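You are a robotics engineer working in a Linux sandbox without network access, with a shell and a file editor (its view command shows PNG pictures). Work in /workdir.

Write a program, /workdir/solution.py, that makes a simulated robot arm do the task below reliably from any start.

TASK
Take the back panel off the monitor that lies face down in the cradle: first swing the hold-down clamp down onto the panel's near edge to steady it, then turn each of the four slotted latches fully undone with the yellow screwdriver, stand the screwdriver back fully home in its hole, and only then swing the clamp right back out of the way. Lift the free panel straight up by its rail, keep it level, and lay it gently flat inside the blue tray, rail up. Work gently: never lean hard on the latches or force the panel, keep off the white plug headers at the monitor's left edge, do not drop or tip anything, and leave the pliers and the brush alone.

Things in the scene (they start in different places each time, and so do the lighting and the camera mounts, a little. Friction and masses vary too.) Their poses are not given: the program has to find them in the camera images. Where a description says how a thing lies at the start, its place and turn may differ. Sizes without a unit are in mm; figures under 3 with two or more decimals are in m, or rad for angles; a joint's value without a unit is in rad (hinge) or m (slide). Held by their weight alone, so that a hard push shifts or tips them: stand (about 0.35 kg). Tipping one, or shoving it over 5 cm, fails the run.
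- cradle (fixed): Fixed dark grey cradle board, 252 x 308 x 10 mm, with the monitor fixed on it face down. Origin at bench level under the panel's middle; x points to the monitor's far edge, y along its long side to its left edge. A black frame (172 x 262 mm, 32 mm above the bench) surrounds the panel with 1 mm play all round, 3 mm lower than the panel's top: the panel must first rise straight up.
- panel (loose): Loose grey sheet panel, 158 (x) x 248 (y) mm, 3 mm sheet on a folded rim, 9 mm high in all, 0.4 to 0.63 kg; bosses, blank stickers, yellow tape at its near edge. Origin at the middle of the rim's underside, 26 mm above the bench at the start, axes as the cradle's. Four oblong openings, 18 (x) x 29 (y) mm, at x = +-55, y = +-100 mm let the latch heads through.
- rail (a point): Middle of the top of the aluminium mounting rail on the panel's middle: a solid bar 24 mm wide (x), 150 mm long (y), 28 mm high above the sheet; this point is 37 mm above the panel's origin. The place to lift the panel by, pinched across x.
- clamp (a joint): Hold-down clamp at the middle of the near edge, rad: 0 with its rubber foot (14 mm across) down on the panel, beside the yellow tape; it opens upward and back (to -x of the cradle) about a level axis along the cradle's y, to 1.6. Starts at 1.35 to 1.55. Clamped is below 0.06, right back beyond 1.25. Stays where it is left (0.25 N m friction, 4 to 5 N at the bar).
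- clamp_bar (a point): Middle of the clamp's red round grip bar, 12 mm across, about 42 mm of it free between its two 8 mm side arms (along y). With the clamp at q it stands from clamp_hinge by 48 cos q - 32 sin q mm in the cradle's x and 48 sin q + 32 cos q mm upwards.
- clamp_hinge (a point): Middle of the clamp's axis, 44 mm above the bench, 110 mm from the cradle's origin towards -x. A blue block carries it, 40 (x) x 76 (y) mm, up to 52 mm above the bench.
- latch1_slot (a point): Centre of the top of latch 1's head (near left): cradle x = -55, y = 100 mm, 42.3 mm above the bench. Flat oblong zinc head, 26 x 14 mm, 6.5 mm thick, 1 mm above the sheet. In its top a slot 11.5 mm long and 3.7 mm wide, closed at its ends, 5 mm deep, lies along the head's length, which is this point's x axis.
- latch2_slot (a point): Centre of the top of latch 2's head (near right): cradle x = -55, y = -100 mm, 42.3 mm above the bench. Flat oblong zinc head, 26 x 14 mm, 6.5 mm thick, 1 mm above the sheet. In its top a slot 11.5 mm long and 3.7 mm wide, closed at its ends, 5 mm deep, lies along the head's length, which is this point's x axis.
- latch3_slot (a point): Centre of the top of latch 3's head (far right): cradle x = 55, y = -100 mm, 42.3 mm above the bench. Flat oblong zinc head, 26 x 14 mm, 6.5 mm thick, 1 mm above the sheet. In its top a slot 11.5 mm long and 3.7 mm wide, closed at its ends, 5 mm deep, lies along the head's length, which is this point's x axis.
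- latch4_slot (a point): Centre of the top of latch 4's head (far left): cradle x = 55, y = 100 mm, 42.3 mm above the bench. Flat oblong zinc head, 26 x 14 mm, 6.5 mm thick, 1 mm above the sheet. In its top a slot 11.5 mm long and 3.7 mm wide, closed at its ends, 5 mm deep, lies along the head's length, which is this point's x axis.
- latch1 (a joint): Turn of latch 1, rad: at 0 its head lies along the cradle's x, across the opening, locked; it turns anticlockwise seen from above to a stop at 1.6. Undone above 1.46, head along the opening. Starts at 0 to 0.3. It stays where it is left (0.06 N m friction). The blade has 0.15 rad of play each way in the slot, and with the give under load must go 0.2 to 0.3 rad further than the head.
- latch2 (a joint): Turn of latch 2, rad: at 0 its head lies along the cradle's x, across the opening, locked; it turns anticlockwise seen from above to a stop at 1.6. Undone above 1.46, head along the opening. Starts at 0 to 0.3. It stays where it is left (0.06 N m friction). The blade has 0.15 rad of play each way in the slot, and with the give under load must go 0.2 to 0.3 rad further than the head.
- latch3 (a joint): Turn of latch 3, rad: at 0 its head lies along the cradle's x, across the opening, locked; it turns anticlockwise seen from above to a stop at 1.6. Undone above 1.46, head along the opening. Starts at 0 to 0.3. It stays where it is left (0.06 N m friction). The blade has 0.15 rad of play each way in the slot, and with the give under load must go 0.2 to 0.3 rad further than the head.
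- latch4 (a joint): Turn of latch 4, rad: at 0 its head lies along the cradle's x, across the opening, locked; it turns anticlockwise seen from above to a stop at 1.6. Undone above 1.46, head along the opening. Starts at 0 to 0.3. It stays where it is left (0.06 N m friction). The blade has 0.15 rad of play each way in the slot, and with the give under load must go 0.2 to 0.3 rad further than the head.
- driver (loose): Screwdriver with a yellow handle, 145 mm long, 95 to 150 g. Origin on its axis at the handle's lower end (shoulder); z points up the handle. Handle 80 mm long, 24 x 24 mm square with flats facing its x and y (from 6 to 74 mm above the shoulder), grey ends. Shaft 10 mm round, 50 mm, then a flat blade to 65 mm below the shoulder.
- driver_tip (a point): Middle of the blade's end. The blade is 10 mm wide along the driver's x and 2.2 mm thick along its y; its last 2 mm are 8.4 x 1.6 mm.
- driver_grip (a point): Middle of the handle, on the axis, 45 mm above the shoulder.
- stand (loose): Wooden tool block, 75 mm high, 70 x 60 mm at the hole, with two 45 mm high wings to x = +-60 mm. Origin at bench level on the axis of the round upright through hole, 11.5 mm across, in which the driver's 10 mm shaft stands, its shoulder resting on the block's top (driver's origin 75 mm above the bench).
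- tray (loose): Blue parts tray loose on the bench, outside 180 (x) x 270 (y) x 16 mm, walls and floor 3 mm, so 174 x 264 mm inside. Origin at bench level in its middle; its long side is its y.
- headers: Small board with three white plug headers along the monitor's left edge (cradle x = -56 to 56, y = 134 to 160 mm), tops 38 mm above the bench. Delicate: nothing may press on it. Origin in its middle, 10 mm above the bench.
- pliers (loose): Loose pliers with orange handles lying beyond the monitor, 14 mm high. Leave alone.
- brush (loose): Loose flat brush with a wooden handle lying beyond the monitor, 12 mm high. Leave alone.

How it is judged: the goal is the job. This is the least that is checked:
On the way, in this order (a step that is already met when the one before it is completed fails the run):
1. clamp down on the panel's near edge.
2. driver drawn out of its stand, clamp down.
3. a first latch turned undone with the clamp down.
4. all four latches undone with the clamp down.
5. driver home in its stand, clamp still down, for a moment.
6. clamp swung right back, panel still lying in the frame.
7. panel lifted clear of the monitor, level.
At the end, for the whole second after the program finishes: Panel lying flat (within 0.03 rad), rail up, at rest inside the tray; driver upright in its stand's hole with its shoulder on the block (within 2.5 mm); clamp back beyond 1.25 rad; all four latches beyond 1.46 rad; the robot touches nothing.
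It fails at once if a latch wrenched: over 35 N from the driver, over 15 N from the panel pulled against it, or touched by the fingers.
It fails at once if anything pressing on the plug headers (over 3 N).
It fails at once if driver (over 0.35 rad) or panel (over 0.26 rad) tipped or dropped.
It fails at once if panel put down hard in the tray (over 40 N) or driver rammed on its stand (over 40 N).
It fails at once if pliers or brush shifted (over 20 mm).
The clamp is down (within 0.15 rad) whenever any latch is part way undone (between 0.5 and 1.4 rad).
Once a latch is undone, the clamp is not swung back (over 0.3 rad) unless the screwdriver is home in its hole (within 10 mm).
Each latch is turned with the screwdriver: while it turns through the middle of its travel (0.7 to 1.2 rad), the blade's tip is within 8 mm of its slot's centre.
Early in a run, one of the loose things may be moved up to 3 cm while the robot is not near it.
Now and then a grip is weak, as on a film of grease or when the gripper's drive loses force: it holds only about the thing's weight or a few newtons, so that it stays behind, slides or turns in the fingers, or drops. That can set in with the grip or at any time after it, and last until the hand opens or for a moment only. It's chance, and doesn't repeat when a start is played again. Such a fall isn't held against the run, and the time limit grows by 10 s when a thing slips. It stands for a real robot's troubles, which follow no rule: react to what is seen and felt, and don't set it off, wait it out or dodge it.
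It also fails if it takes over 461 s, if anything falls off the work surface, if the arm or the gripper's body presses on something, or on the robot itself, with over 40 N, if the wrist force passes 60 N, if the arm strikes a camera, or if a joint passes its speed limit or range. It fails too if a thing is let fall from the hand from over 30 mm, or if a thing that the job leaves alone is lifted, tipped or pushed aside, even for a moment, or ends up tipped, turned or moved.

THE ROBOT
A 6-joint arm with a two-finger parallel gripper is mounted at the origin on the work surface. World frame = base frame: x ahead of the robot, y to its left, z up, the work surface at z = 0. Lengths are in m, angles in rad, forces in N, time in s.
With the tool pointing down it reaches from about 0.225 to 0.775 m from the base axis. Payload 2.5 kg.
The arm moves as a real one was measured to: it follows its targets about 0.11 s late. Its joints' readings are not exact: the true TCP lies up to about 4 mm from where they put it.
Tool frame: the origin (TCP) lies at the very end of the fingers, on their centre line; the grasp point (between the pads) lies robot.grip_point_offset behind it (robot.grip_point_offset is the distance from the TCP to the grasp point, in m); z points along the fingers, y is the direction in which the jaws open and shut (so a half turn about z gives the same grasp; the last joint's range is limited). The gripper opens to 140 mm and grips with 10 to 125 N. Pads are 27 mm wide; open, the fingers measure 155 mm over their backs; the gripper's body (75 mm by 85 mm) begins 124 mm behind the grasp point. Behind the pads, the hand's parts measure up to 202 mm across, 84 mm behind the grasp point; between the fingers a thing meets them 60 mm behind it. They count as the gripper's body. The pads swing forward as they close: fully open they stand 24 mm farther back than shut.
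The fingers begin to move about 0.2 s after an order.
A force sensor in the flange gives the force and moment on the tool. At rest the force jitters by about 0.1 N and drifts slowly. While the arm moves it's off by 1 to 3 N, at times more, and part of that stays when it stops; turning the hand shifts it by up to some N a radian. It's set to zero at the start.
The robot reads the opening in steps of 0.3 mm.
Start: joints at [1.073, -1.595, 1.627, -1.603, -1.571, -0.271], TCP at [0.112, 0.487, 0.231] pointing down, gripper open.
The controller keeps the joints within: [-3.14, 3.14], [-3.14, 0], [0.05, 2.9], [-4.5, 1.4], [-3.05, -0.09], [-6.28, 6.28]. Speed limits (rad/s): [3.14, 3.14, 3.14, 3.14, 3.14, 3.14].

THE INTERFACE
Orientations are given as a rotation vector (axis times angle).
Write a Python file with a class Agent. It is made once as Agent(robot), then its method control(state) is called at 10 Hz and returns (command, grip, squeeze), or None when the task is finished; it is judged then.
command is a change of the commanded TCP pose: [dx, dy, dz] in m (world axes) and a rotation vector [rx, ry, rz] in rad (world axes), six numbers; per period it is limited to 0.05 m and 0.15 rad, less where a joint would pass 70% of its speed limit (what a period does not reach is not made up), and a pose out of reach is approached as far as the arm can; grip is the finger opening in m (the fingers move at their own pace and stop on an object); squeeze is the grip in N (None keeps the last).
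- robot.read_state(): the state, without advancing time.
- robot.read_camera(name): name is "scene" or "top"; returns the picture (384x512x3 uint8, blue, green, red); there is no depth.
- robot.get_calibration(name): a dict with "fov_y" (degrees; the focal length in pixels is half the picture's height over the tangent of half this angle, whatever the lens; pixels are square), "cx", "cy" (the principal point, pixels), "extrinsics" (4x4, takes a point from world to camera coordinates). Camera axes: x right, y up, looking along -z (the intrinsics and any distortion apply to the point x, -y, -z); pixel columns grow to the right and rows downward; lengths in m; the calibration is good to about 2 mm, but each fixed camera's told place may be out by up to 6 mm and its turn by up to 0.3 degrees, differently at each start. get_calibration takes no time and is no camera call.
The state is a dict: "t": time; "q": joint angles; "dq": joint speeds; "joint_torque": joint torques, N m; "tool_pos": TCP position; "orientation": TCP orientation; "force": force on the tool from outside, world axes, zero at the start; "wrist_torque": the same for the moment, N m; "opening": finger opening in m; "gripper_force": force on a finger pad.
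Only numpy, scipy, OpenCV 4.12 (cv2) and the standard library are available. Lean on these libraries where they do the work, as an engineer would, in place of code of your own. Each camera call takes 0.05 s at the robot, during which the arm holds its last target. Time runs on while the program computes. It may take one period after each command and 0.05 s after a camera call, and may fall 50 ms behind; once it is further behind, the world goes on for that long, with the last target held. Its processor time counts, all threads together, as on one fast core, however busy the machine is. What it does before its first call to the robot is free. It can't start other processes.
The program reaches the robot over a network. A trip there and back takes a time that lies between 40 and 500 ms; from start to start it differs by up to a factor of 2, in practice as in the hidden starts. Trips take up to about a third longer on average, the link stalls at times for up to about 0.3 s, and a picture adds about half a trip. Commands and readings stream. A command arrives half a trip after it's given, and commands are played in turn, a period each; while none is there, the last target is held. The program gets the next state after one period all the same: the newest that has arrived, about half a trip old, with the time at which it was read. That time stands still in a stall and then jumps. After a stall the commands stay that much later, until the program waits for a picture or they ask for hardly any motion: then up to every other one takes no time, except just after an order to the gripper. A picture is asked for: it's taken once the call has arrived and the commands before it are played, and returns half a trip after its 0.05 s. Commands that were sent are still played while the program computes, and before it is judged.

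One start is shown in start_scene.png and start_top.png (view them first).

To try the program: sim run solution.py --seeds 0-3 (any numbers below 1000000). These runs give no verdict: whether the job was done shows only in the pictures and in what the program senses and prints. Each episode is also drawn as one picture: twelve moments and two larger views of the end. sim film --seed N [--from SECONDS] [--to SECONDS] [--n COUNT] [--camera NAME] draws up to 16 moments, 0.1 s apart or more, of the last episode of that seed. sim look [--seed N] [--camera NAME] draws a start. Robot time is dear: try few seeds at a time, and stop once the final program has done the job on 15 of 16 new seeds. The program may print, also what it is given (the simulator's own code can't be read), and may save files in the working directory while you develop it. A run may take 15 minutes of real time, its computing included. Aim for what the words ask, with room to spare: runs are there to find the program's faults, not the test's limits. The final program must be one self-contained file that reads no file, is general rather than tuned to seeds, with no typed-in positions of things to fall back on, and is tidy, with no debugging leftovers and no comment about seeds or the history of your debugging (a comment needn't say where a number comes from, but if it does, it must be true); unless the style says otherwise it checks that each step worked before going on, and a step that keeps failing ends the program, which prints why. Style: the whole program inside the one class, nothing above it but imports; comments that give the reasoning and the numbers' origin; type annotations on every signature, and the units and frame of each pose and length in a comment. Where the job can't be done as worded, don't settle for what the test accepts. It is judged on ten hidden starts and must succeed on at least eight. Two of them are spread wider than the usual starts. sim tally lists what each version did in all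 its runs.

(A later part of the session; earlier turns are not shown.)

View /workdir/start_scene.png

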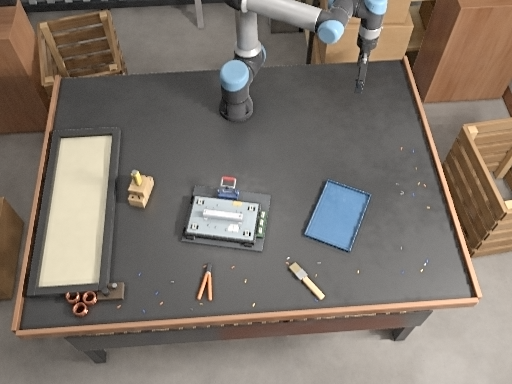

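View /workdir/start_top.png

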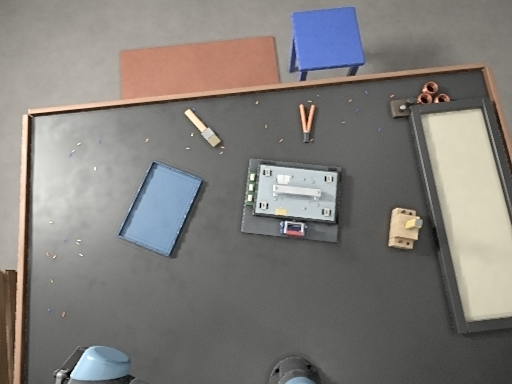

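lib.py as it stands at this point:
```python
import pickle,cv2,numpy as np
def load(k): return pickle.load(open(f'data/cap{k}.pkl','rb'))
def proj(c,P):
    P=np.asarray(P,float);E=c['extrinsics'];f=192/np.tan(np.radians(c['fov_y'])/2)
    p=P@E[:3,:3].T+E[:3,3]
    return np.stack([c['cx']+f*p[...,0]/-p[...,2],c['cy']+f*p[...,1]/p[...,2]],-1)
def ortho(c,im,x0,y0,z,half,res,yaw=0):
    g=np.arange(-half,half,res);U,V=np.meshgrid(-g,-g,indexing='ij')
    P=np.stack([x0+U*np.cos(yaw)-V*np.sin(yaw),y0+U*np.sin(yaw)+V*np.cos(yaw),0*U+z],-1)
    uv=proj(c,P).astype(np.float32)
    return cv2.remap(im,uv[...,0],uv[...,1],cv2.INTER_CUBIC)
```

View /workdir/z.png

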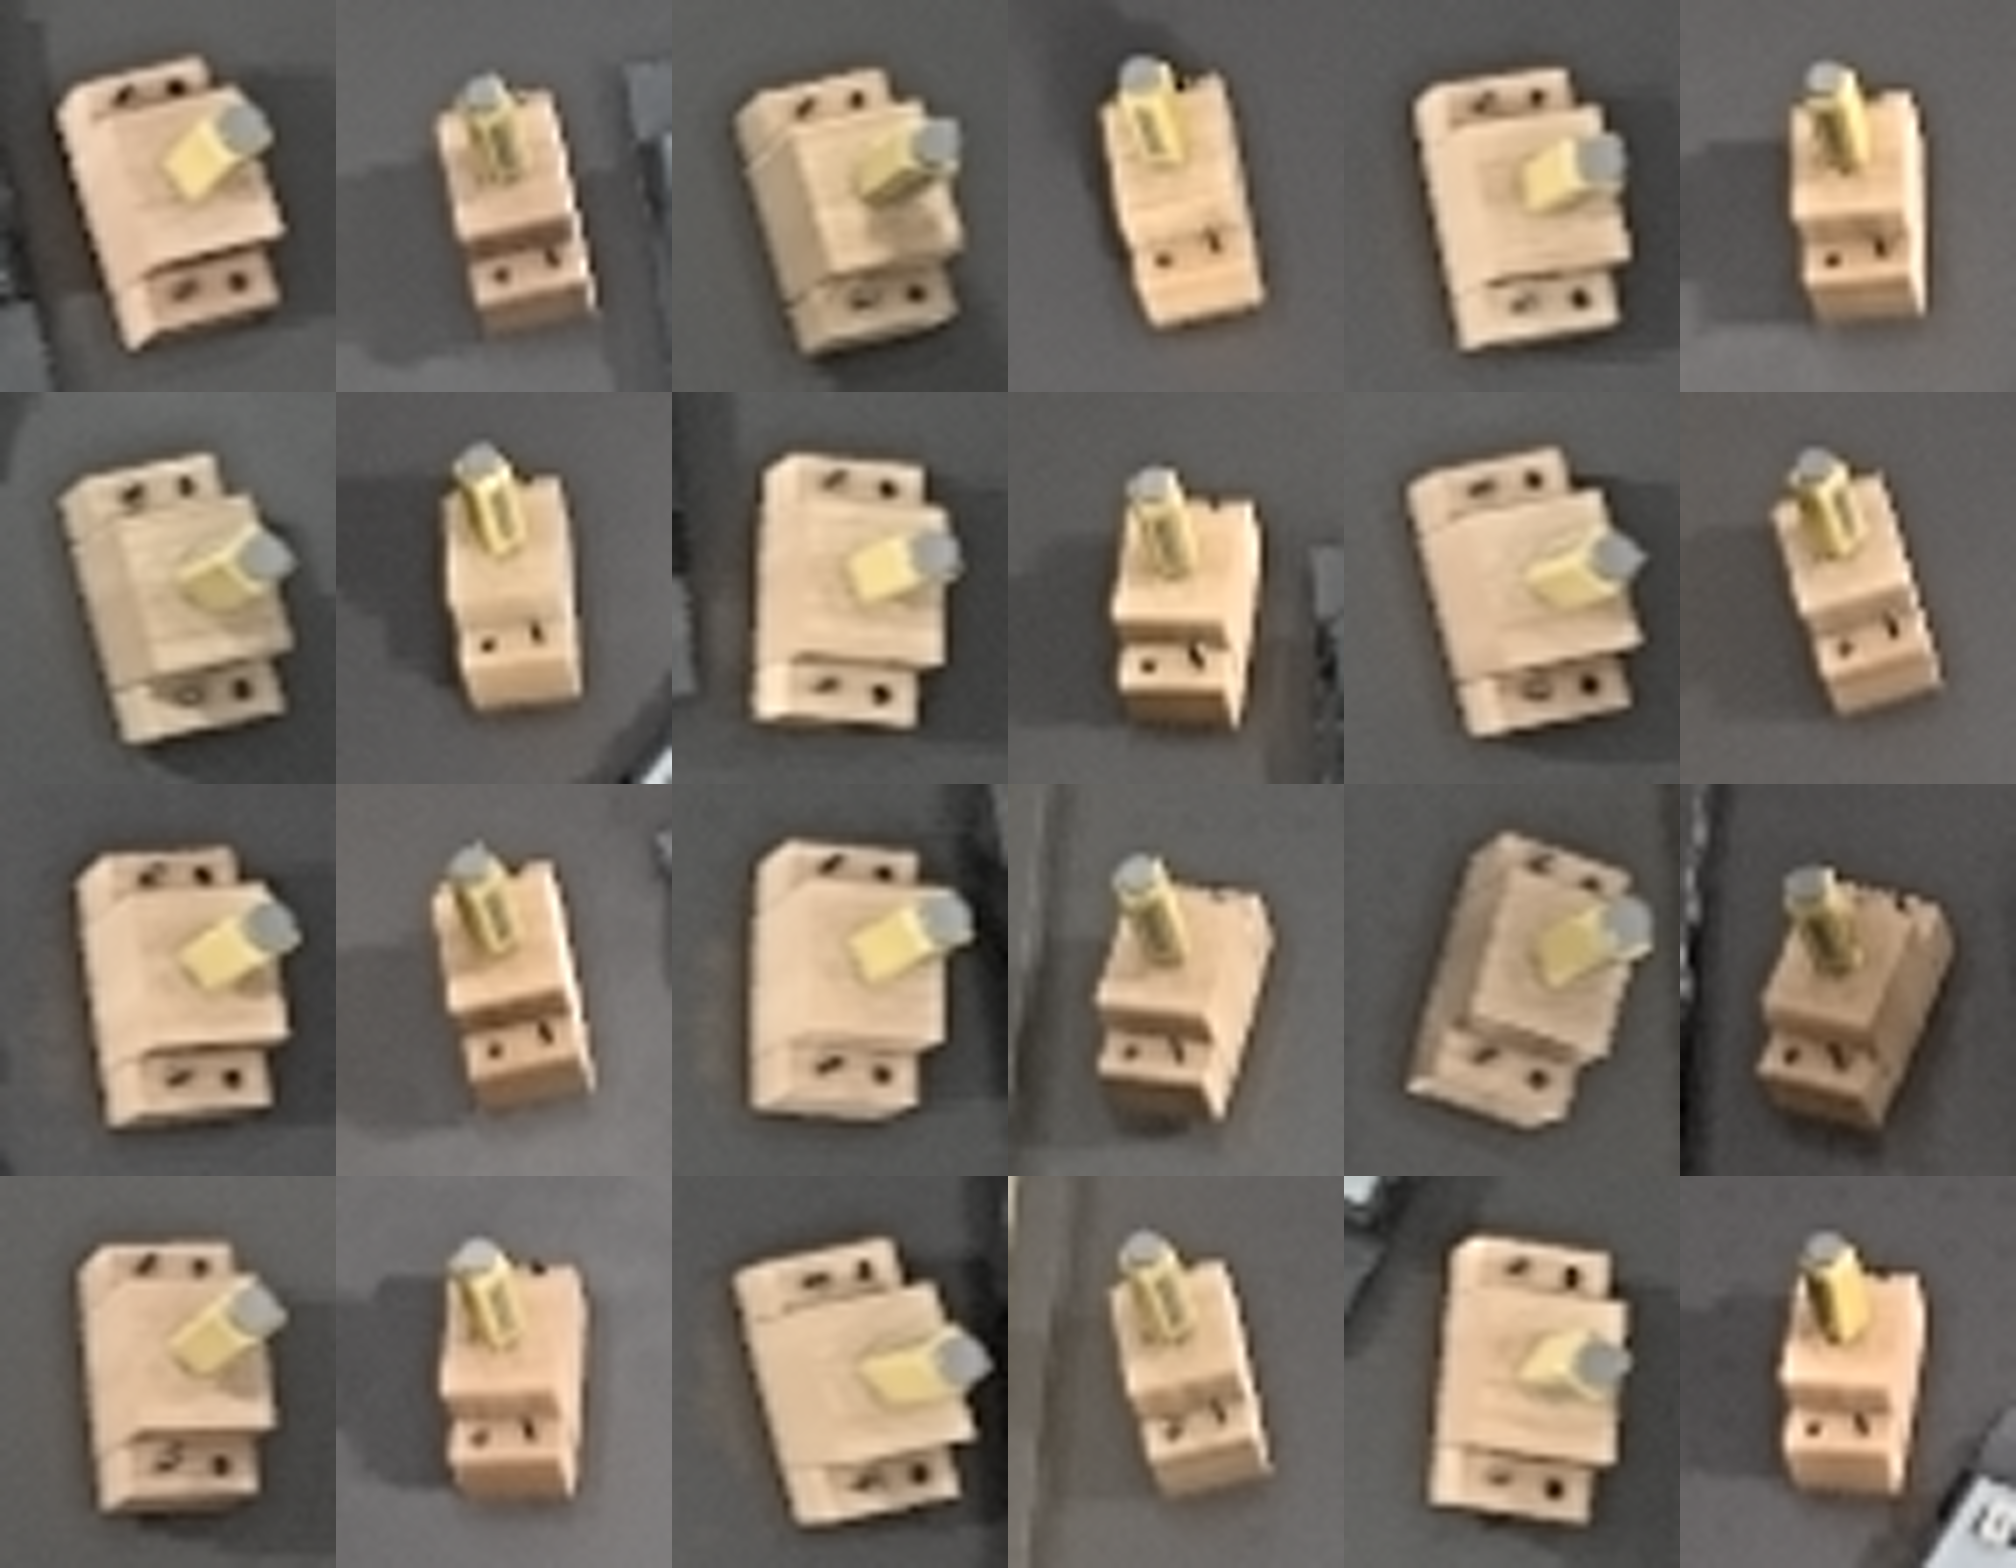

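```bash
cd /workdir; mkdir -p parts; cat > parts/vision.py <<'E'
    # ------------------------------------------------------------------ vision

    @staticmethod
    def turn(yaw: float) -> np.ndarray:
        """Rotation matrix for `yaw` rad about the vertical."""
        c, s = np.cos(yaw), np.sin(yaw)
        return np.array([[c, -s, 0.0], [s, c, 0.0], [0.0, 0.0, 1.0]])

    def place(self, pose: np.ndarray, point: ArrayLike) -> np.ndarray:
        """World position (m) of `point` (m, a thing's frame) for a thing at `pose`."""
        return np.asarray(point) @ self.turn(pose[2]).T + [pose[0], pose[1], 0.0]

    def project(self, camera: str, points: np.ndarray) -> np.ndarray:
        """Pixel (column, row) of world points (m) by the camera's told calibration."""
        cal = self.calibration[camera]
        focal = 192 / np.tan(np.radians(cal["fov_y"]) / 2)  # px; 192 is half of 384 rows
        p = points @ cal["extrinsics"][:3, :3].T + cal["extrinsics"][:3, 3]
        return np.stack([cal["cx"] - focal * p[..., 0] / p[..., 2],
                         cal["cy"] + focal * p[..., 1] / p[..., 2]], axis=-1)

    def eye(self, camera: str) -> np.ndarray:
        """The camera's told place (m, world)."""
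        return np.linalg.inv(self.calibration[camera]["extrinsics"])[:3, 3]

    def box(self, pose: np.ndarray, size: tuple, z: tuple, at: tuple = (0.0, 0.0),
            yaw: float = 0.0) -> np.ndarray:
        """Eight world corners (m) of an upright box on a thing at `pose`.

        `size` (x, y) and the centre `at` are in m in the thing's frame, `z` is (bottom, top)
        in m above the bench, and `yaw` (rad) turns the box about its own centre."""
        corners = np.array([[sx * size[0] / 2, sy * size[1] / 2, h]
                            for h in z for sx, sy in ((1, 1), (-1, 1), (-1, -1), (1, -1))])
        return self.place(pose, corners @ self.turn(yaw).T + [*at, 0.0])

    @staticmethod
    def coverage(polygon: np.ndarray, pixels: np.ndarray) -> np.ndarray:
        """Share (0 to 1) of each pixel that a convex polygon (px) covers, with soft edges."""
        edges = np.roll(polygon, -1, axis=0) - polygon
        normals = edges[:, ::-1] * [-1, 1] / (np.linalg.norm(edges, axis=1)[:, None] + 1e-9)
        normals *= np.sign(np.sum(normals * (polygon.mean(axis=0) - polygon)))
        inside = normals @ pixels.T - np.sum(normals * polygon, axis=1)[:, None]
        return np.clip(0.5 + inside / 1.4, 0, 1).prod(axis=0)  # edges blur over 1.4 px

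    def render(self, camera: str, boxes: list, pixels: np.ndarray) -> np.ndarray:
        """Share of each pixel (rows) taken by the background and each box face (columns).

        `boxes` are (paint, corners), back to front. Boxes of one paint share their colours."""
        faces = ((4, 5, 6, 7), (0, 1, 5, 4), (1, 2, 6, 5), (2, 3, 7, 6), (3, 0, 4, 7))
        eye = self.eye(camera)
        layers = np.zeros((1 + len(faces) * (1 + max(paint for paint, _ in boxes)), len(pixels)))
        layers[0] = 1.0
        for paint, corners in boxes:
            uv = self.project(camera, corners)
            near = np.all((pixels > uv.min(axis=0) - 1) & (pixels < uv.max(axis=0) + 1), axis=1)
            hull = uv[cv2.convexHull(uv.astype(np.float32), returnPoints=False)[:, 0]]
            cover = self.coverage(hull, pixels[near])
            shares = np.zeros((len(faces), len(cover)))
            for i, face in enumerate(faces):
                middle = corners[list(face)].mean(axis=0)
                if (middle - corners.mean(axis=0)) @ (eye - middle) > 0:
                    shares[i] = self.coverage(uv[list(face)], pixels[near]) + 1e-9
            part = layers[:, near] * (1 - cover)
            first = 1 + paint * len(faces)
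            part[first:first + len(faces)] += shares / shares.sum(axis=0) * cover
            layers[:, near] = part
        return layers.T

    def fit(self, camera: str, image: np.ndarray, model: Callable, start: ArrayLike,
            scale: ArrayLike, margin: int = 3) -> tuple[np.ndarray, float]:
        """Parameters with which `model` best explains the picture, and the unexplained share.

        The faces' colours are solved for at every step, so the lighting needn't be known.
        `scale` is the change of each parameter that moves an edge by about one pixel; the
        pixels compared are the model's outline at `start` and `margin` px around it."""
        start, scale = np.asarray(start, float), np.asarray(scale, float)
        outline = self.project(camera, np.vstack([corners for _, corners in model(start)]))
        mask = np.zeros(image.shape[:2], np.uint8)
        cv2.fillConvexPoly(mask, cv2.convexHull(np.round(outline).astype(np.int32)), 1)
        rows, cols = np.nonzero(cv2.dilate(mask, np.ones((2 * margin + 1,) * 2, np.uint8)))
        pixels, seen = np.column_stack([cols, rows]).astype(float), image[rows, cols]

        def misfit(x: np.ndarray) -> np.ndarray:
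            layers = self.render(camera, model(start + x * scale), pixels)
            gram = layers.T @ layers + 1e-3 * np.eye(layers.shape[1])  # hidden faces stay solvable
            return (layers @ np.linalg.solve(gram, layers.T @ seen) - seen).ravel()

        # Stickers and shadows aren't modelled: misfits over 15 grey levels count for less.
        best = least_squares(misfit, np.zeros(len(start)), loss="soft_l1", f_scale=15.0,
                             ftol=1e-4, max_nfev=20)
        return start + best.x * scale, float(np.mean(best.fun ** 2) / seen.var(axis=0).mean())

    def search(self, feature: np.ndarray, size: tuple, height: float) -> np.ndarray:
        """Rough pose of the `size` (m) rectangle at `height` (m) that stands out most in
        `feature`, a one-channel picture from the top camera. The yaw is within +-pi/2."""
        cell = 0.005  # m per cell of the map of the bench in front of the robot
        xs, ys = np.arange(0.05, 0.95, cell), np.arange(-0.75, 0.75, cell)
        grid = np.stack(np.broadcast_arrays(xs[:, None], ys[None, :], height), axis=-1)
        uv = self.project("top", grid).astype(np.float32)
        plan = cv2.remap(feature, uv[..., 0], uv[..., 1], cv2.INTER_LINEAR)
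        reach = np.hypot(grid[..., 0], grid[..., 1]) < 0.8
        half = int(np.hypot(*size) / 2 / cell) + 4
        offsets = np.stack(np.mgrid[-half:half + 1, -half:half + 1], axis=-1) * cell
        found = []
        for yaw in np.arange(-np.pi / 2, np.pi / 2, np.pi / 40):
            # The mean inside the rectangle less the mean of a 15 mm band around it.
            out = (np.abs(offsets @ self.turn(yaw)[:2, :2]) - np.array(size) / 2).max(axis=-1)
            inner, band = out <= 0, (out > 0) & (out < 0.015)
            kernel = (inner / inner.sum() - band / band.sum()).astype(np.float32)
            score = cv2.filter2D(plan, -1, kernel) * reach
            i, j = np.unravel_index(np.argmax(score), score.shape)
            found.append((score[i, j], xs[i], ys[j], yaw))
        return np.array(max(found)[1:])

    def panel_model(self, pose: np.ndarray) -> list:
        """Frame, sheet, openings, locked latch heads and rail."""
        return ([(0, self.box(pose, (0.172, 0.262), (0.010, 0.032))),
                 (1, self.box(pose, (0.158, 0.248), (0.0345, self.SHEET_Z)))]
                + [(2, self.box(pose, (0.018, 0.029), (0.0345, self.SHEET_Z), at))
                   for at in self.LATCHES]
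                + [(3, self.box(pose, (0.026, 0.014), (0.0358, self.HEAD_Z), at, 0.15))
                   for at in self.LATCHES]
                + [(4, self.box(pose, (0.024, 0.150), (self.SHEET_Z, self.RAIL_Z)))])

    def stand_model(self, p: np.ndarray) -> list:
        """Block, wings and the driver's handle; `p` is the stand's pose and the handle's yaw."""
        handle = np.array([p[0], p[1], p[3]])
        return [(0, self.box(p, (0.120, 0.060), (0.0, 0.045))),
                (0, self.box(p, (0.070, 0.060), (0.045, self.STAND_Z))),
                (1, self.box(handle, (0.024, 0.024), (0.081, 0.149))),
                (2, self.box(handle, (0.020, 0.020), (0.149, 0.155)))]

    def tray_model(self, pose: np.ndarray) -> list:
        """The tray's outline."""
        return [(0, self.box(pose, (0.180, 0.270), (0.0, 0.016)))]

E
cat > vt.py <<'E'
import time
from lib import *
from typing import Callable
from numpy.typing import ArrayLike
from scipy.optimize import least_squares
exec("class V:\n    LATCHES=((-.055,.1),(-.055,-.1),(.055,-.1),(.055,.1));SHEET_Z=.035;HEAD_Z=.0423;RAIL_Z=.063;STAND_Z=.075\n"+open('parts/vision.py').read())
np.set_printoptions(precision=4,suppress=True,linewidth=200)
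if __name__=='__main__':
  T=[]
  for k in range(14):
    d,im,st=load(k);v=V();v.calibration=d
    I={n:np.mean(im[n][:2],0).astype(np.float32) for n in d}
    b,g,r=cv2.split(I['top']);t=time.process_time()
    P=v.search(np.minimum(b,r),(.158,.248),.035);S=v.search(np.clip(r-b,0,40),(.13,.075),.045);Tr=v.search(np.clip(b-r,0,40),(.18,.27),.008)
    t1=time.process_time()-t
    out={};row=[]
    for name,model,p0,sc in (('panel',v.panel_model,P,[.003,.003,.03]),('stand',v.stand_model,[*S,0],[.003,.003,.06,.2]),('tray',v.tray_model,Tr,[.003,.003,.03])):
      res=[]
      for n in ('top','scene'):
        J=I[n] if name!='tray' else (I[n][...,:1]-I[n][...,2:])
        p,e=v.fit(n,J,model,p0,sc,5);p,e=v.fit(n,J,model,p,sc,2)
        if name=='stand':
          al=[v.fit(n,J,model,[*p[:3],y],sc,2) for y in (-.5,0,.5)];p,e=min(al,key=lambda a:a[1])
        res.append(p);p0=p;print(k,name,n,p,round(e,3),end=' | ')
        c=proj(d[n],[p[0],p[1],.05]).astype(int);h=30 if name=='stand' else 60;z=300/(2*h)
        pic=cv2.resize(I[n][c[1]-h:c[1]+h,c[0]-h:c[0]+h].astype(np.uint8),(300,300),interpolation=cv2.INTER_CUBIC)
        for _,B in model(p):
          cv2.polylines(pic,[((proj(d[n],B[4:])-c+h+.5)*z-.5).round().astype(np.int32)],True,(0,0,255))
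        row.append(pic)
      print('diff',(res[1]-res[0])*1000)
    print('time',t1,time.process_time()-t);T.append(np.hstack(row))
  cv2.imwrite('z.png',np.vstack(T[:6]))
E
OMP_NUM_THREADS=1 python3 vt.py
```

View /workdir/z.png

```text
0 panel top [ 0.6323 -0.0556  0.1614] 0.099 | 0 panel scene [ 0.6151 -0.0513  0.163 ] 0.087 | diff [-17.1379   4.2222   1.6016]
0 stand top [ 0.6097 -0.2733  0.2195  0.5097] 0.161 | 0 stand scene [ 0.5959 -0.2698  0.2031  0.0237] 0.148 | diff [ -13.7632    3.5451  -16.4301 -486.0444]
0 tray top [0.4831 0.301  0.4495] 0.148 | 0 tray scene [0.4651 0.3071 0.4483] 0.105 | diff [-17.9696   6.1953  -1.2893]
time 0.6935443400000001 4.641380991
1 panel top [0.6185 0.0467 0.0665] 0.273 | 1 panel scene [0.6299 0.0413 0.0675] 0.177 | diff [11.4019 -5.3807  0.9772]
1 stand top [ 0.5612 -0.3448  0.1728 -0.1685] 0.249 | 1 stand scene [ 0.5715 -0.3513  0.1714  0.0091] 0.112 | diff [ 10.3256  -6.5204  -1.4221 177.6602]
1 tray top [ 0.5697  0.4105 -0.8271] 0.145 | 1 tray scene [ 0.5799  0.4039 -0.8244] 0.074 | diff [10.2874 -6.6159  2.643 ]
time 0.5447395989999997 4.052060827999999
2 panel top [ 0.5769 -0.0349 -0.2535] 0.109 | 2 panel scene [ 0.5705 -0.026  -0.2518] 0.115 | diff [-6.3991  8.8759  1.7292]
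2 stand top [ 0.4744 -0.3017  0.0432 -0.0689] 0.131 | 2 stand scene [ 0.4716 -0.2907  0.0361  1.3132] 0.146 | diff [  -2.8658   10.9652   -7.0606 1382.1557]
2 tray top [ 0.4057  0.3965 -0.1253] 0.193 | 2 tray scene [ 0.4     0.4047 -0.1193] 0.123 | diff [-5.6994  8.2392  5.9594]
time 0.5738762190000006 3.4651975560000015
3 panel top [ 0.5842 -0.1101 -0.6175] 0.105 | 3 panel scene [ 0.5833 -0.1153 -0.611 ] 0.145 | diff [-0.9779 -5.2398  6.5802]
3 stand top [ 0.4289 -0.3246  0.0962  0.782 ] 0.237 | 3 stand scene [ 0.4305 -0.3316  0.1057  0.6327] 0.123 | diff [   1.5408   -6.9433    9.487  -149.3071]
3 tray top [ 0.5011  0.4322 -0.4176] 0.144 | 3 tray scene [ 0.4986  0.4283 -0.4179] 0.09 | diff [-2.537  -3.8657 -0.27  ]
time 0.5178475040000006 3.126204566
4 panel top [ 0.5806 -0.1136  0.0762] 0.117 | 4 panel scene [ 0.5824 -0.1111  0.0783] 0.093 | diff [1.8077 2.5347 2.1124]
4 stand top [ 0.4948 -0.3312 -0.0717  0.2694] 0.127 | 4 stand scene [ 0.4991 -0.3287 -0.0832  0.0341] 0.102 | diff [   4.3503    2.5029  -11.5284 -235.3613]
4 tray top [ 0.5293  0.3782 -0.6123] 0.162 | 4 tray scene [ 0.5317  0.3794 -0.6102] 0.102 | diff [2.3989 1.2277 2.1702]
time 0.5522394539999986 3.300470723
5 panel top [ 0.6108 -0.0698 -0.565 ] 0.135 | 5 panel scene [ 0.6086 -0.0694 -0.5595] 0.172 | diff [-2.2208  0.4678  5.4896]
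5 stand top [ 0.4644 -0.3473  0.2702 -0.5062] 0.198 | 5 stand scene [ 0.4653 -0.3483  0.2759  0.9128] 0.144 | diff [   0.9446   -1.0485    5.7256 1418.9741]
5 tray top [0.4337 0.2835 0.6962] 0.157 | 5 tray scene [0.4286 0.2867 0.6975] 0.095 | diff [-5.0203  3.1927  1.3209]
time 0.558919809999999 3.2157840690000015
6 panel top [ 0.5512 -0.0653  0.4479] 0.144 | 6 panel scene [ 0.5449 -0.0588  0.4436] 0.091 | diff [-6.36    6.5158 -4.2789]
6 stand top [ 0.5797 -0.3284  0.173   0.5997] 0.139 | 6 stand scene [ 0.5747 -0.3226  0.1584  0.7278] 0.164 | diff [ -4.9999   5.7583 -14.5796 128.1042]
6 tray top [0.4403 0.352  1.1932] 0.154 | 6 tray scene [0.4369 0.3598 1.1836] 0.139 | diff [-3.3911  7.7901 -9.6472]
time 0.6504186280000006 4.127743403
7 panel top [0.5631 0.0468 0.32  ] 0.126 | 7 panel scene [0.5728 0.0457 0.3202] 0.084 | diff [ 9.778  -1.1626  0.2239]
7 stand top [ 0.5364 -0.4139 -0.1827  0.3172] 0.126 | 7 stand scene [ 0.5466 -0.4144 -0.1843  0.1337] 0.095 | diff [  10.2003   -0.5491   -1.6197 -183.5123]
7 tray top [ 0.5479  0.3727 -1.6008] 0.163 | 7 tray scene [ 0.5598  0.369  -1.6024] 0.163 | diff [11.8626 -3.6863 -1.6101]
time 0.5746694430000012 3.6479424939999987
8 panel top [ 0.5905 -0.1583  0.1573] 0.105 | 8 panel scene [ 0.5972 -0.1567  0.1573] 0.126 | diff [ 6.6932  1.5176 -0.0399]
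8 stand top [ 0.5675 -0.4086 -0.3081  0.2321] 0.184 | 8 stand scene [ 0.5745 -0.4073 -0.3102  0.0587] 0.198 | diff [   7.0406    1.3132   -2.0886 -173.4094]
8 tray top [ 0.6158  0.2052 -0.9432] 0.154 | 8 tray scene [ 0.6229  0.2061 -0.9422] 0.131 | diff [7.1322 0.8572 0.9183]
time 0.5617501389999973 3.0402428809999975
9 panel top [ 0.6416 -0.0099  0.014 ] 0.193 | 9 panel scene [ 0.6351 -0.0043  0.0174] 0.093 | diff [-6.4495  5.5315  3.3653]
9 stand top [ 0.5671 -0.329  -0.0117  0.5218] 0.18 | 9 stand scene [ 0.5636 -0.3232 -0.017  -0.852 ] 0.157 | diff [   -3.55       5.8176    -5.3335 -1373.8656]
9 tray top [0.4564 0.3912 0.352 ] 0.154 | 9 tray scene [0.4499 0.3973 0.3554] 0.088 | diff [-6.4968  6.1005  3.3436]
time 0.5421577409999969 3.300969025999997
10 panel top [ 0.5887 -0.0756 -0.448 ] 0.125 | 10 panel scene [ 0.5954 -0.069  -0.4456] 0.162 | diff [6.7351 6.59   2.3659]
10 stand top [ 0.4287 -0.4174  0.2219  0.6281] 0.162 | 10 stand scene [ 0.438  -0.4105  0.2139  0.037 ] 0.132 | diff [   9.2214    6.9286   -8.0173 -591.0533]
10 tray top [ 0.6177  0.3628 -1.3814] 0.18 | 10 tray scene [ 0.6231  0.3709 -1.3781] 0.13 | diff [5.356  8.1118 3.257 ]
time 0.5272185860000036 3.5588569470000024
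11 panel top [ 0.5767 -0.1142 -0.4559] 0.12 | 11 panel scene [ 0.5772 -0.1197 -0.4561] 0.142 | diff [ 0.4424 -5.5186 -0.2206]
11 stand top [ 0.3751 -0.2661 -0.0927  1.0837] 0.16 | 11 stand scene [ 0.3775 -0.2716 -0.0959  0.9282] 0.115 | diff [   2.4204   -5.5025   -3.2107 -155.5035]
11 tray top [ 0.4076  0.2628 -0.874 ] 0.145 | 11 tray scene [ 0.4094  0.2591 -0.8757] 0.098 | diff [ 1.82   -3.6538 -1.7222]
time 0.47239004699999754 3.0211420389999972
12 panel top [ 0.621  -0.0165 -0.1057] 0.196 | 12 panel scene [ 0.6316 -0.0208 -0.1036] 0.118 | diff [10.565  -4.2734  2.1463]
12 stand top [ 0.363  -0.335  -0.3573  1.0894] 0.187 | 12 stand scene [ 0.3741 -0.3404 -0.3452  0.9673] 0.099 | diff [  11.0693   -5.3814   12.1122 -122.0081]
12 tray top [ 0.5626  0.3891 -0.3827] 0.148 | 12 tray scene [ 0.574   0.3826 -0.383 ] 0.101 | diff [11.4372 -6.5681 -0.3562]
time 0.5388837080000002 3.390659683999999
13 panel top [ 0.6358 -0.1172 -0.2078] 0.134 | 13 panel scene [ 0.6323 -0.1193 -0.209 ] 0.094 | diff [-3.4895 -2.1326 -1.1778]
13 stand top [ 0.4823 -0.3723 -0.1497  0.4201] 0.207 | 13 stand scene [ 0.4815 -0.3734 -0.1543  0.0103] 0.135 | diff [  -0.8352   -1.0648   -4.6552 -409.8337]
13 tray top [0.4836 0.2424 0.6179] 0.157 | 13 tray scene [0.4839 0.2406 0.614 ] 0.094 | diff [ 0.3127 -1.7385 -3.9382]
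time 0.5344666360000048 2.824764148
```

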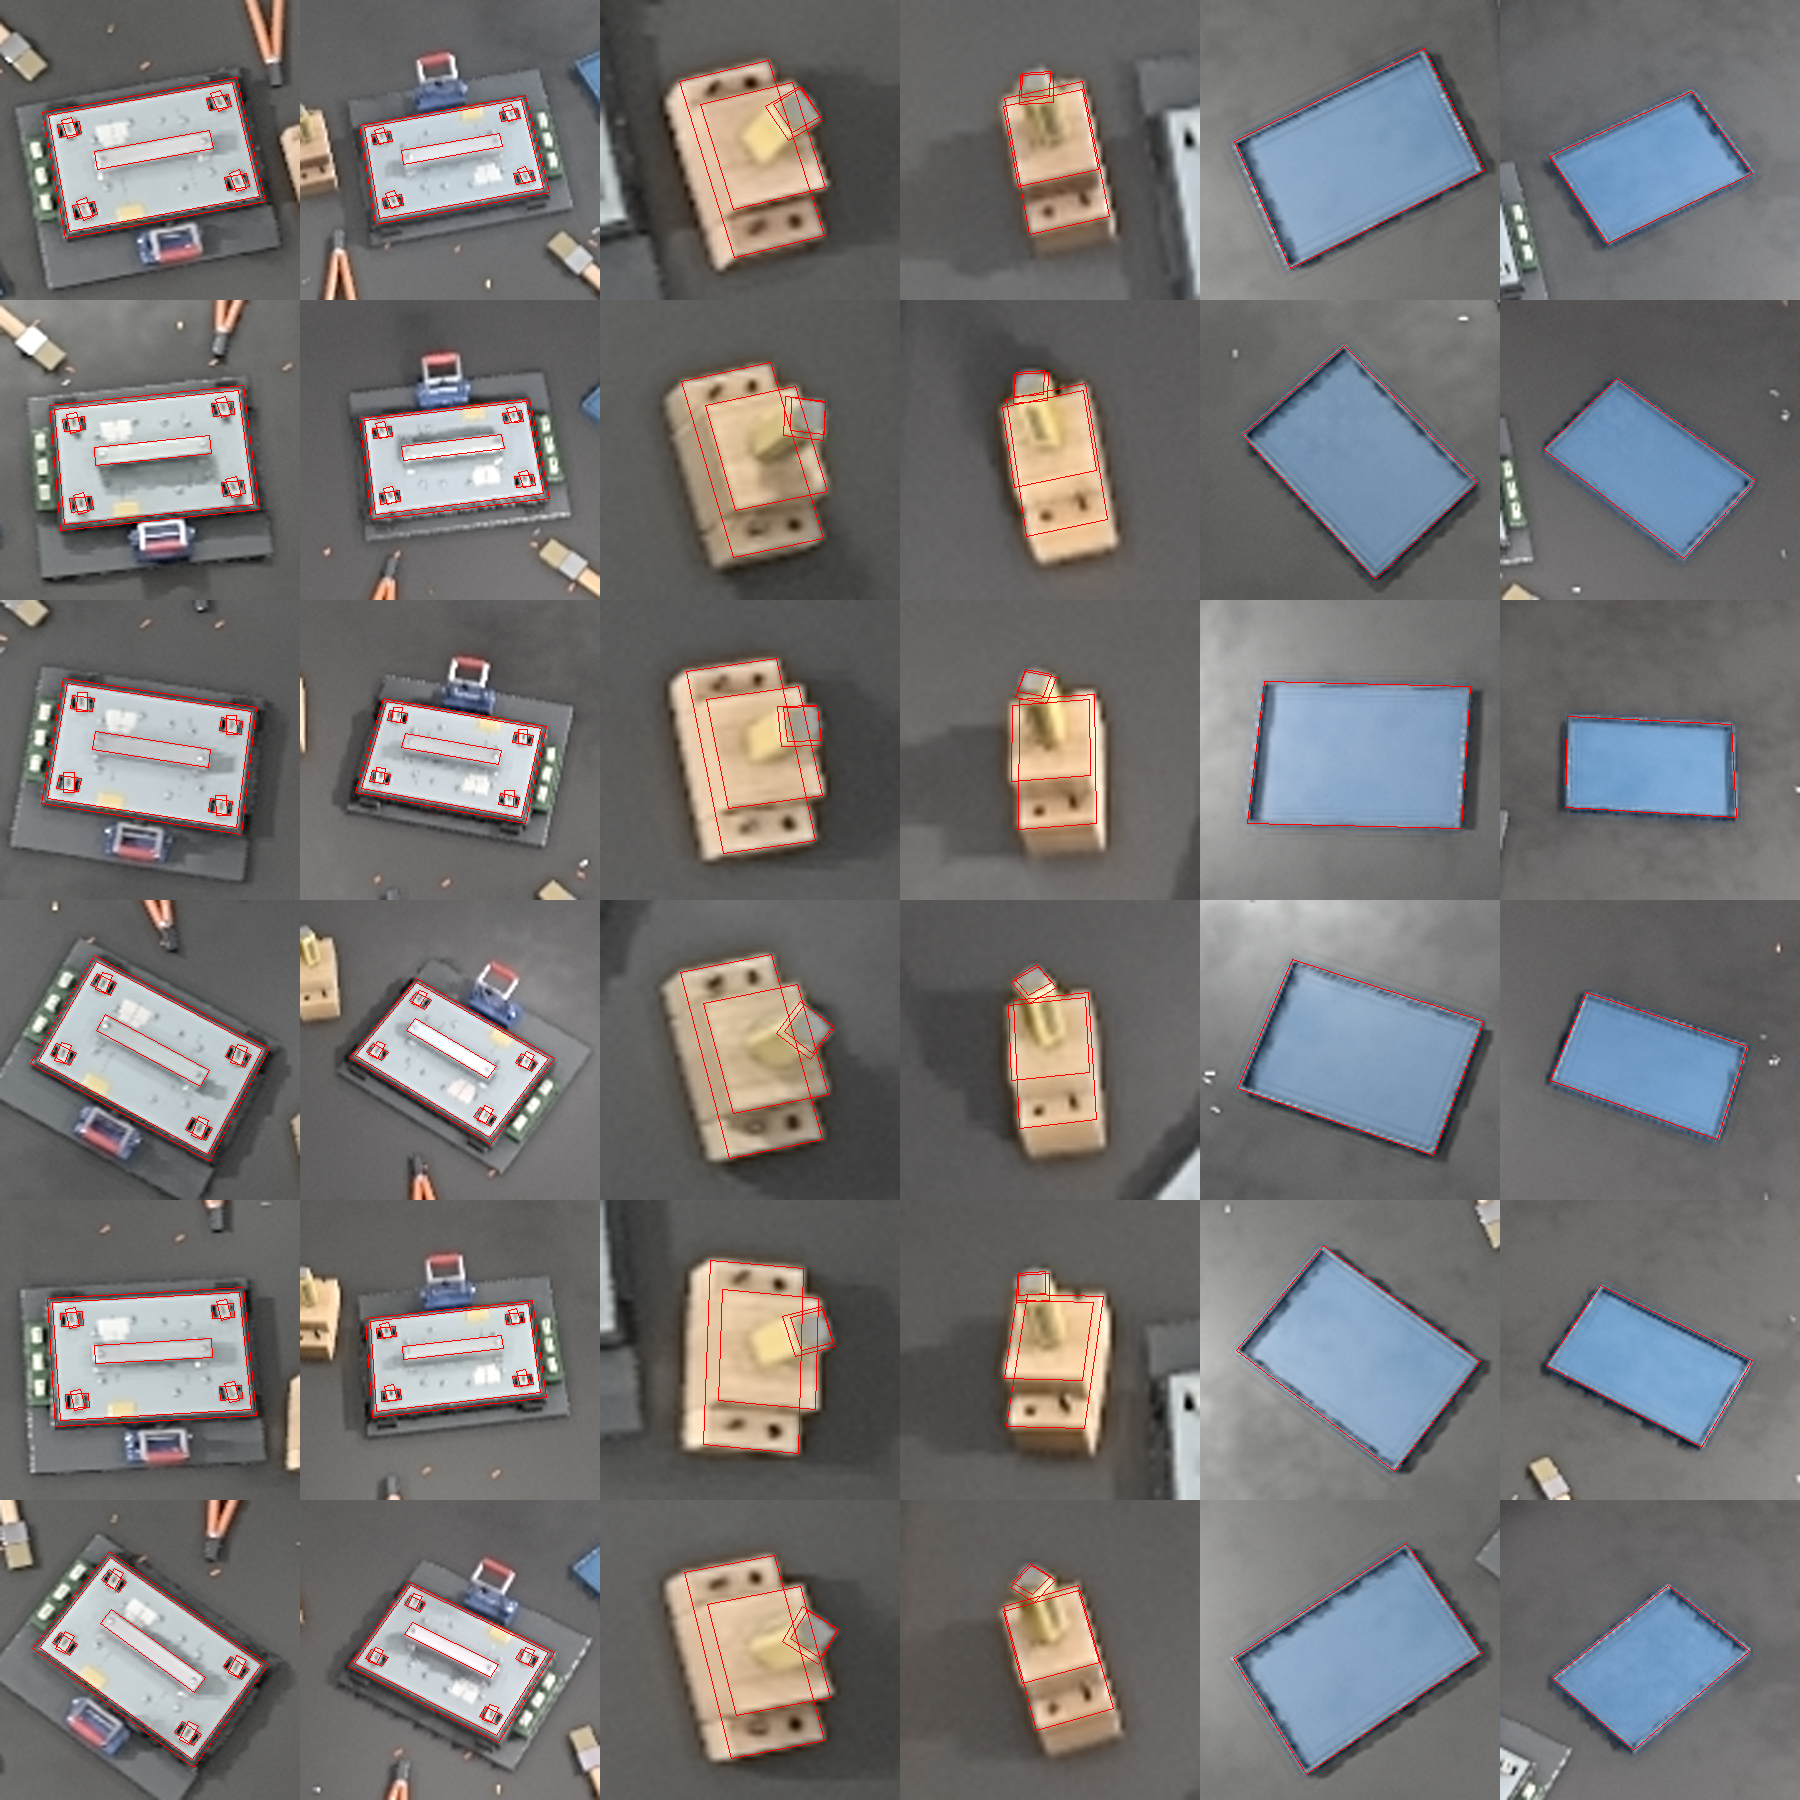

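```bash
cd /workdir; cat > parts/exphead.py <<'E'
from typing import Callable, Generator
import cv2, numpy as np, pickle, time
from numpy.typing import ArrayLike
from scipy.optimize import least_squares
from scipy.spatial.transform import Rotation
np.set_printoptions(precision=4,suppress=True,linewidth=200)
class Agent:
    LATCHES=((-.055,.1),(-.055,-.1),(.055,-.1),(.055,.1));SHEET_Z=.035;HEAD_Z=.0423;RAIL_Z=.063;STAND_Z=.075
    def __init__(s,robot):
        s.robot=robot;s.calibration={n:robot.get_calibration(n) for n in('top','scene')}
        s.state=robot.read_state();s.pos=s.state['tool_pos'].copy();s.R=Rotation.from_rotvec(s.state['orientation'])
        m=s.R.as_matrix();s.yaw=np.arctan2(m[1,0],m[0,0]);s.sent=s.pos.copy();s.grip=.14;s.squeeze=20
        s.plan=s.job();s.log=[];s.tag='';s.pics=[]
    def control(s,state):
        s.state=state
        try: next(s.plan)
        except StopIteration:
            pickle.dump((s.log,s.pics,s.calibration),open('data/exp.pkl','wb'));return None
        R=Rotation.from_euler('xz',[np.pi,s.yaw]);c=np.r_[s.pos-s.sent,(R*s.R.inv()).as_rotvec()];s.R=R;s.sent=s.pos.copy()
        s.log.append((s.tag,s.pos.copy(),s.yaw,state))
        return c,s.grip,s.squeeze
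    def wait(s,n):
        for _ in range(n): yield
    def move(s,p,yaw=None,v=.2,w=1.):
        p=np.array(p,float);p0=s.pos.copy();y0=s.yaw;yaw=y0 if yaw is None else yaw
        d=np.linalg.norm(p-p0);n=int(np.ceil(10*max(1.5*d/v,1.5*abs(yaw-y0)/w,np.sqrt(6*d/.8),.1)))
        for i in range(1,n+1):
            u=i/n;u=u*u*(3-2*u);s.pos=p0+u*(p-p0);s.yaw=y0+u*(yaw-y0);yield
    def probe(s,d,dist,thr,v,leash):
        yield from s.wait(10)
        d=np.array(d,float);f0=s.state['force'].copy();p0=s.pos.copy();e0=(s.pos-s.state['tool_pos'])@d
        while (s.state['tool_pos']-p0)@d+e0<dist:
            if -(s.state['force']-f0)@d>thr:
                c=s.state['tool_pos'].copy();yield from s.wait(12);print(s.tag,'contact',c,s.pos,s.state['tool_pos'],s.state['force']-f0);return c
            s.pos=s.pos+d*np.clip(leash-((s.pos-s.state['tool_pos'])@d-e0),0,v*.1);yield
        print(s.tag,'none');return s.state['tool_pos'].copy()
    def snap(s):
        I={n:s.robot.read_camera(n) for n in s.calibration};s.pics.append((s.tag,I,s.state));return {n:I[n].astype(np.float32) for n in I}
E
cat > parts/exp1.py <<'E'
    def job(s):
        I=s.snap();b,g,r=cv2.split(I['top']);p=s.search(np.minimum(b,r),(.158,.248),.035);Ps={};Ss={}
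        for n in I:
            for m in(5,2): p,e=s.fit(n,I[n],s.panel_model,p,[.003,.003,.03],m)
            Ps[n]=p
        p=[*s.search(np.clip(r-b,0,40),(.13,.075),.045),.4]
        for n in I:
            for m in(5,2): p,e=s.fit(n,I[n],s.stand_model,p,[.003,.003,.06,.2],m)
            Ss[n]=p
        print(Ps,Ss);P=.6*Ps['top']+.4*Ps['scene'];X,Y,Z=s.turn(P[2]).T
        s.grip=0;s.tag='go'
        yield from s.move(s.place(P,[0,0,.15]),P[2]);yield from s.move(s.place(P,[0,0,.073]))
        s.tag='z';c=yield from s.probe(-Z,.02,3,.003,.0015);dz=c[2]-.063
        yield from s.move(s.pos+[0,0,.012])
        s.tag='go';yield from s.move(s.place(P,[0,-.098,.075]));yield from s.move(s.place(P,[0,-.098,.055+dz]))
        s.tag='y';c=yield from s.probe(Y,.03,6,.004,.002);dy=(c-s.place(P,[0,-.075-.0075,0]))@Y
        s.tag='go';yield from s.move(s.pos-.006*Y);yield from s.move(s.pos+[0,0,.02]);yield from s.move(s.place(P,[0.04,0,.075]),P[2]+np.pi/2);yield from s.move(s.place(P,[0.034,0,.055+dz]))
        s.tag='x1';c1=yield from s.probe(-X,.03,6,.004,.002)
        s.tag='go';yield from s.move(s.pos+.006*X);yield from s.move(s.pos+[0,0,.02]);yield from s.move(s.pos-.056*X);yield from s.move(s.pos-[0,0,.02])
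        s.tag='x2';c2=yield from s.probe(X,.03,6,.004,.002);dx=((c1+c2)/2-s.place(P,[0,0,0]))@X
        print('d',dx,dy,dz,'width',(c1-c2)@X)
        P[:2]+=(dx*X+dy*Y)[:2];print(P-Ps['top'],P-Ps['scene'])
        s.tag='go';yield from s.move(s.pos-.006*X);yield from s.move(s.pos+[0,0,.07])
        def at(q,off): return s.place(P,[-.11+.048*np.cos(q)-.032*np.sin(q)+off,0,.044+.048*np.sin(q)+.032*np.cos(q)-.012+dz])
        yield from s.move(at(1.6,-.018)+[0,0,.04]);yield from s.move(at(1.6,-.018));s.tag='clamp';yield from s.wait(8);f0=s.state['force']
        for q in np.arange(1.6,.1,-.025):
            s.pos=at(q,-.0135-.0045*q/1.6);yield
            if np.linalg.norm(s.state['force']-f0)>20: print('abort',q);break
        yield from s.probe(X,.008,5,.002,.001)
        s.snap();s.tag='go';yield from s.move(s.pos-.006*X);yield from s.move(s.pos+[0,0,.15]);yield from s.move([.11,.48,.23]);yield from s.wait(8);s.snap()
E
cat parts/exphead.py parts/vision.py parts/exp1.py > exp.py; sim run exp.py --seeds 0; python3 -c "import matplotlib; print('mpl')"
```

```text
seed 0: ran (66.27 s, 1.34 s of it while the program computed)
  peaks (forces smoothed over 0.04 s; joint_speed as a share of its limit): {'wrist_N': 20.99, 'joint_speed': 0.28}
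  printed:
    {'top': array([ 0.6323, -0.0556,  0.1615]), 'scene': array([ 0.6151, -0.0514,  0.163 ])} {'top': array([ 0.6097, -0.2733,  0.2194,  0.5113]), 'scene': array([ 0.5959, -0.2699,  0.2036,  0.3177])}
    z contact [ 0.6255 -0.0539  0.06  ] [ 0.6254 -0.0539  0.0585] [ 0.626  -0.054   0.0598] [-3.5203  0.7174 15.0266]
    y contact [ 0.6389 -0.1364  0.0521] [ 0.6386 -0.1346  0.052 ] [ 0.6389 -0.1362  0.0523] [ 1.7367 -9.5365 -1.4333]
    x1 contact [ 0.6442 -0.0508  0.0523] [ 0.6424 -0.0511  0.052 ] [ 0.6438 -0.0509  0.0524] [12.8989  1.3909 -3.969 ]
    x2 contact [ 0.6086 -0.0567  0.0519] [ 0.6104 -0.0563  0.052 ] [ 0.6091 -0.0566  0.0519] [-15.1943  -0.6243   8.8615]
    d 0.0009731264264948855 -0.0011697070705870758 -0.003010749922422312 width 0.03606514323146838
    [-0.0057  0.0007  0.0006] [ 0.0114 -0.0035 -0.0009]
    abort 1.2250000000000014
    clamp none
seed 0 drawn, picture: /workdir/pics/film_15_0.png
1 run
Traceback (most recent call last):
  File "<string>", line 1, in <module>
    import matplotlib; print('mpl')
    ^^^^^^^^^^^^^^^^^
ModuleNotFoundError: No module named 'matplotlib'
```

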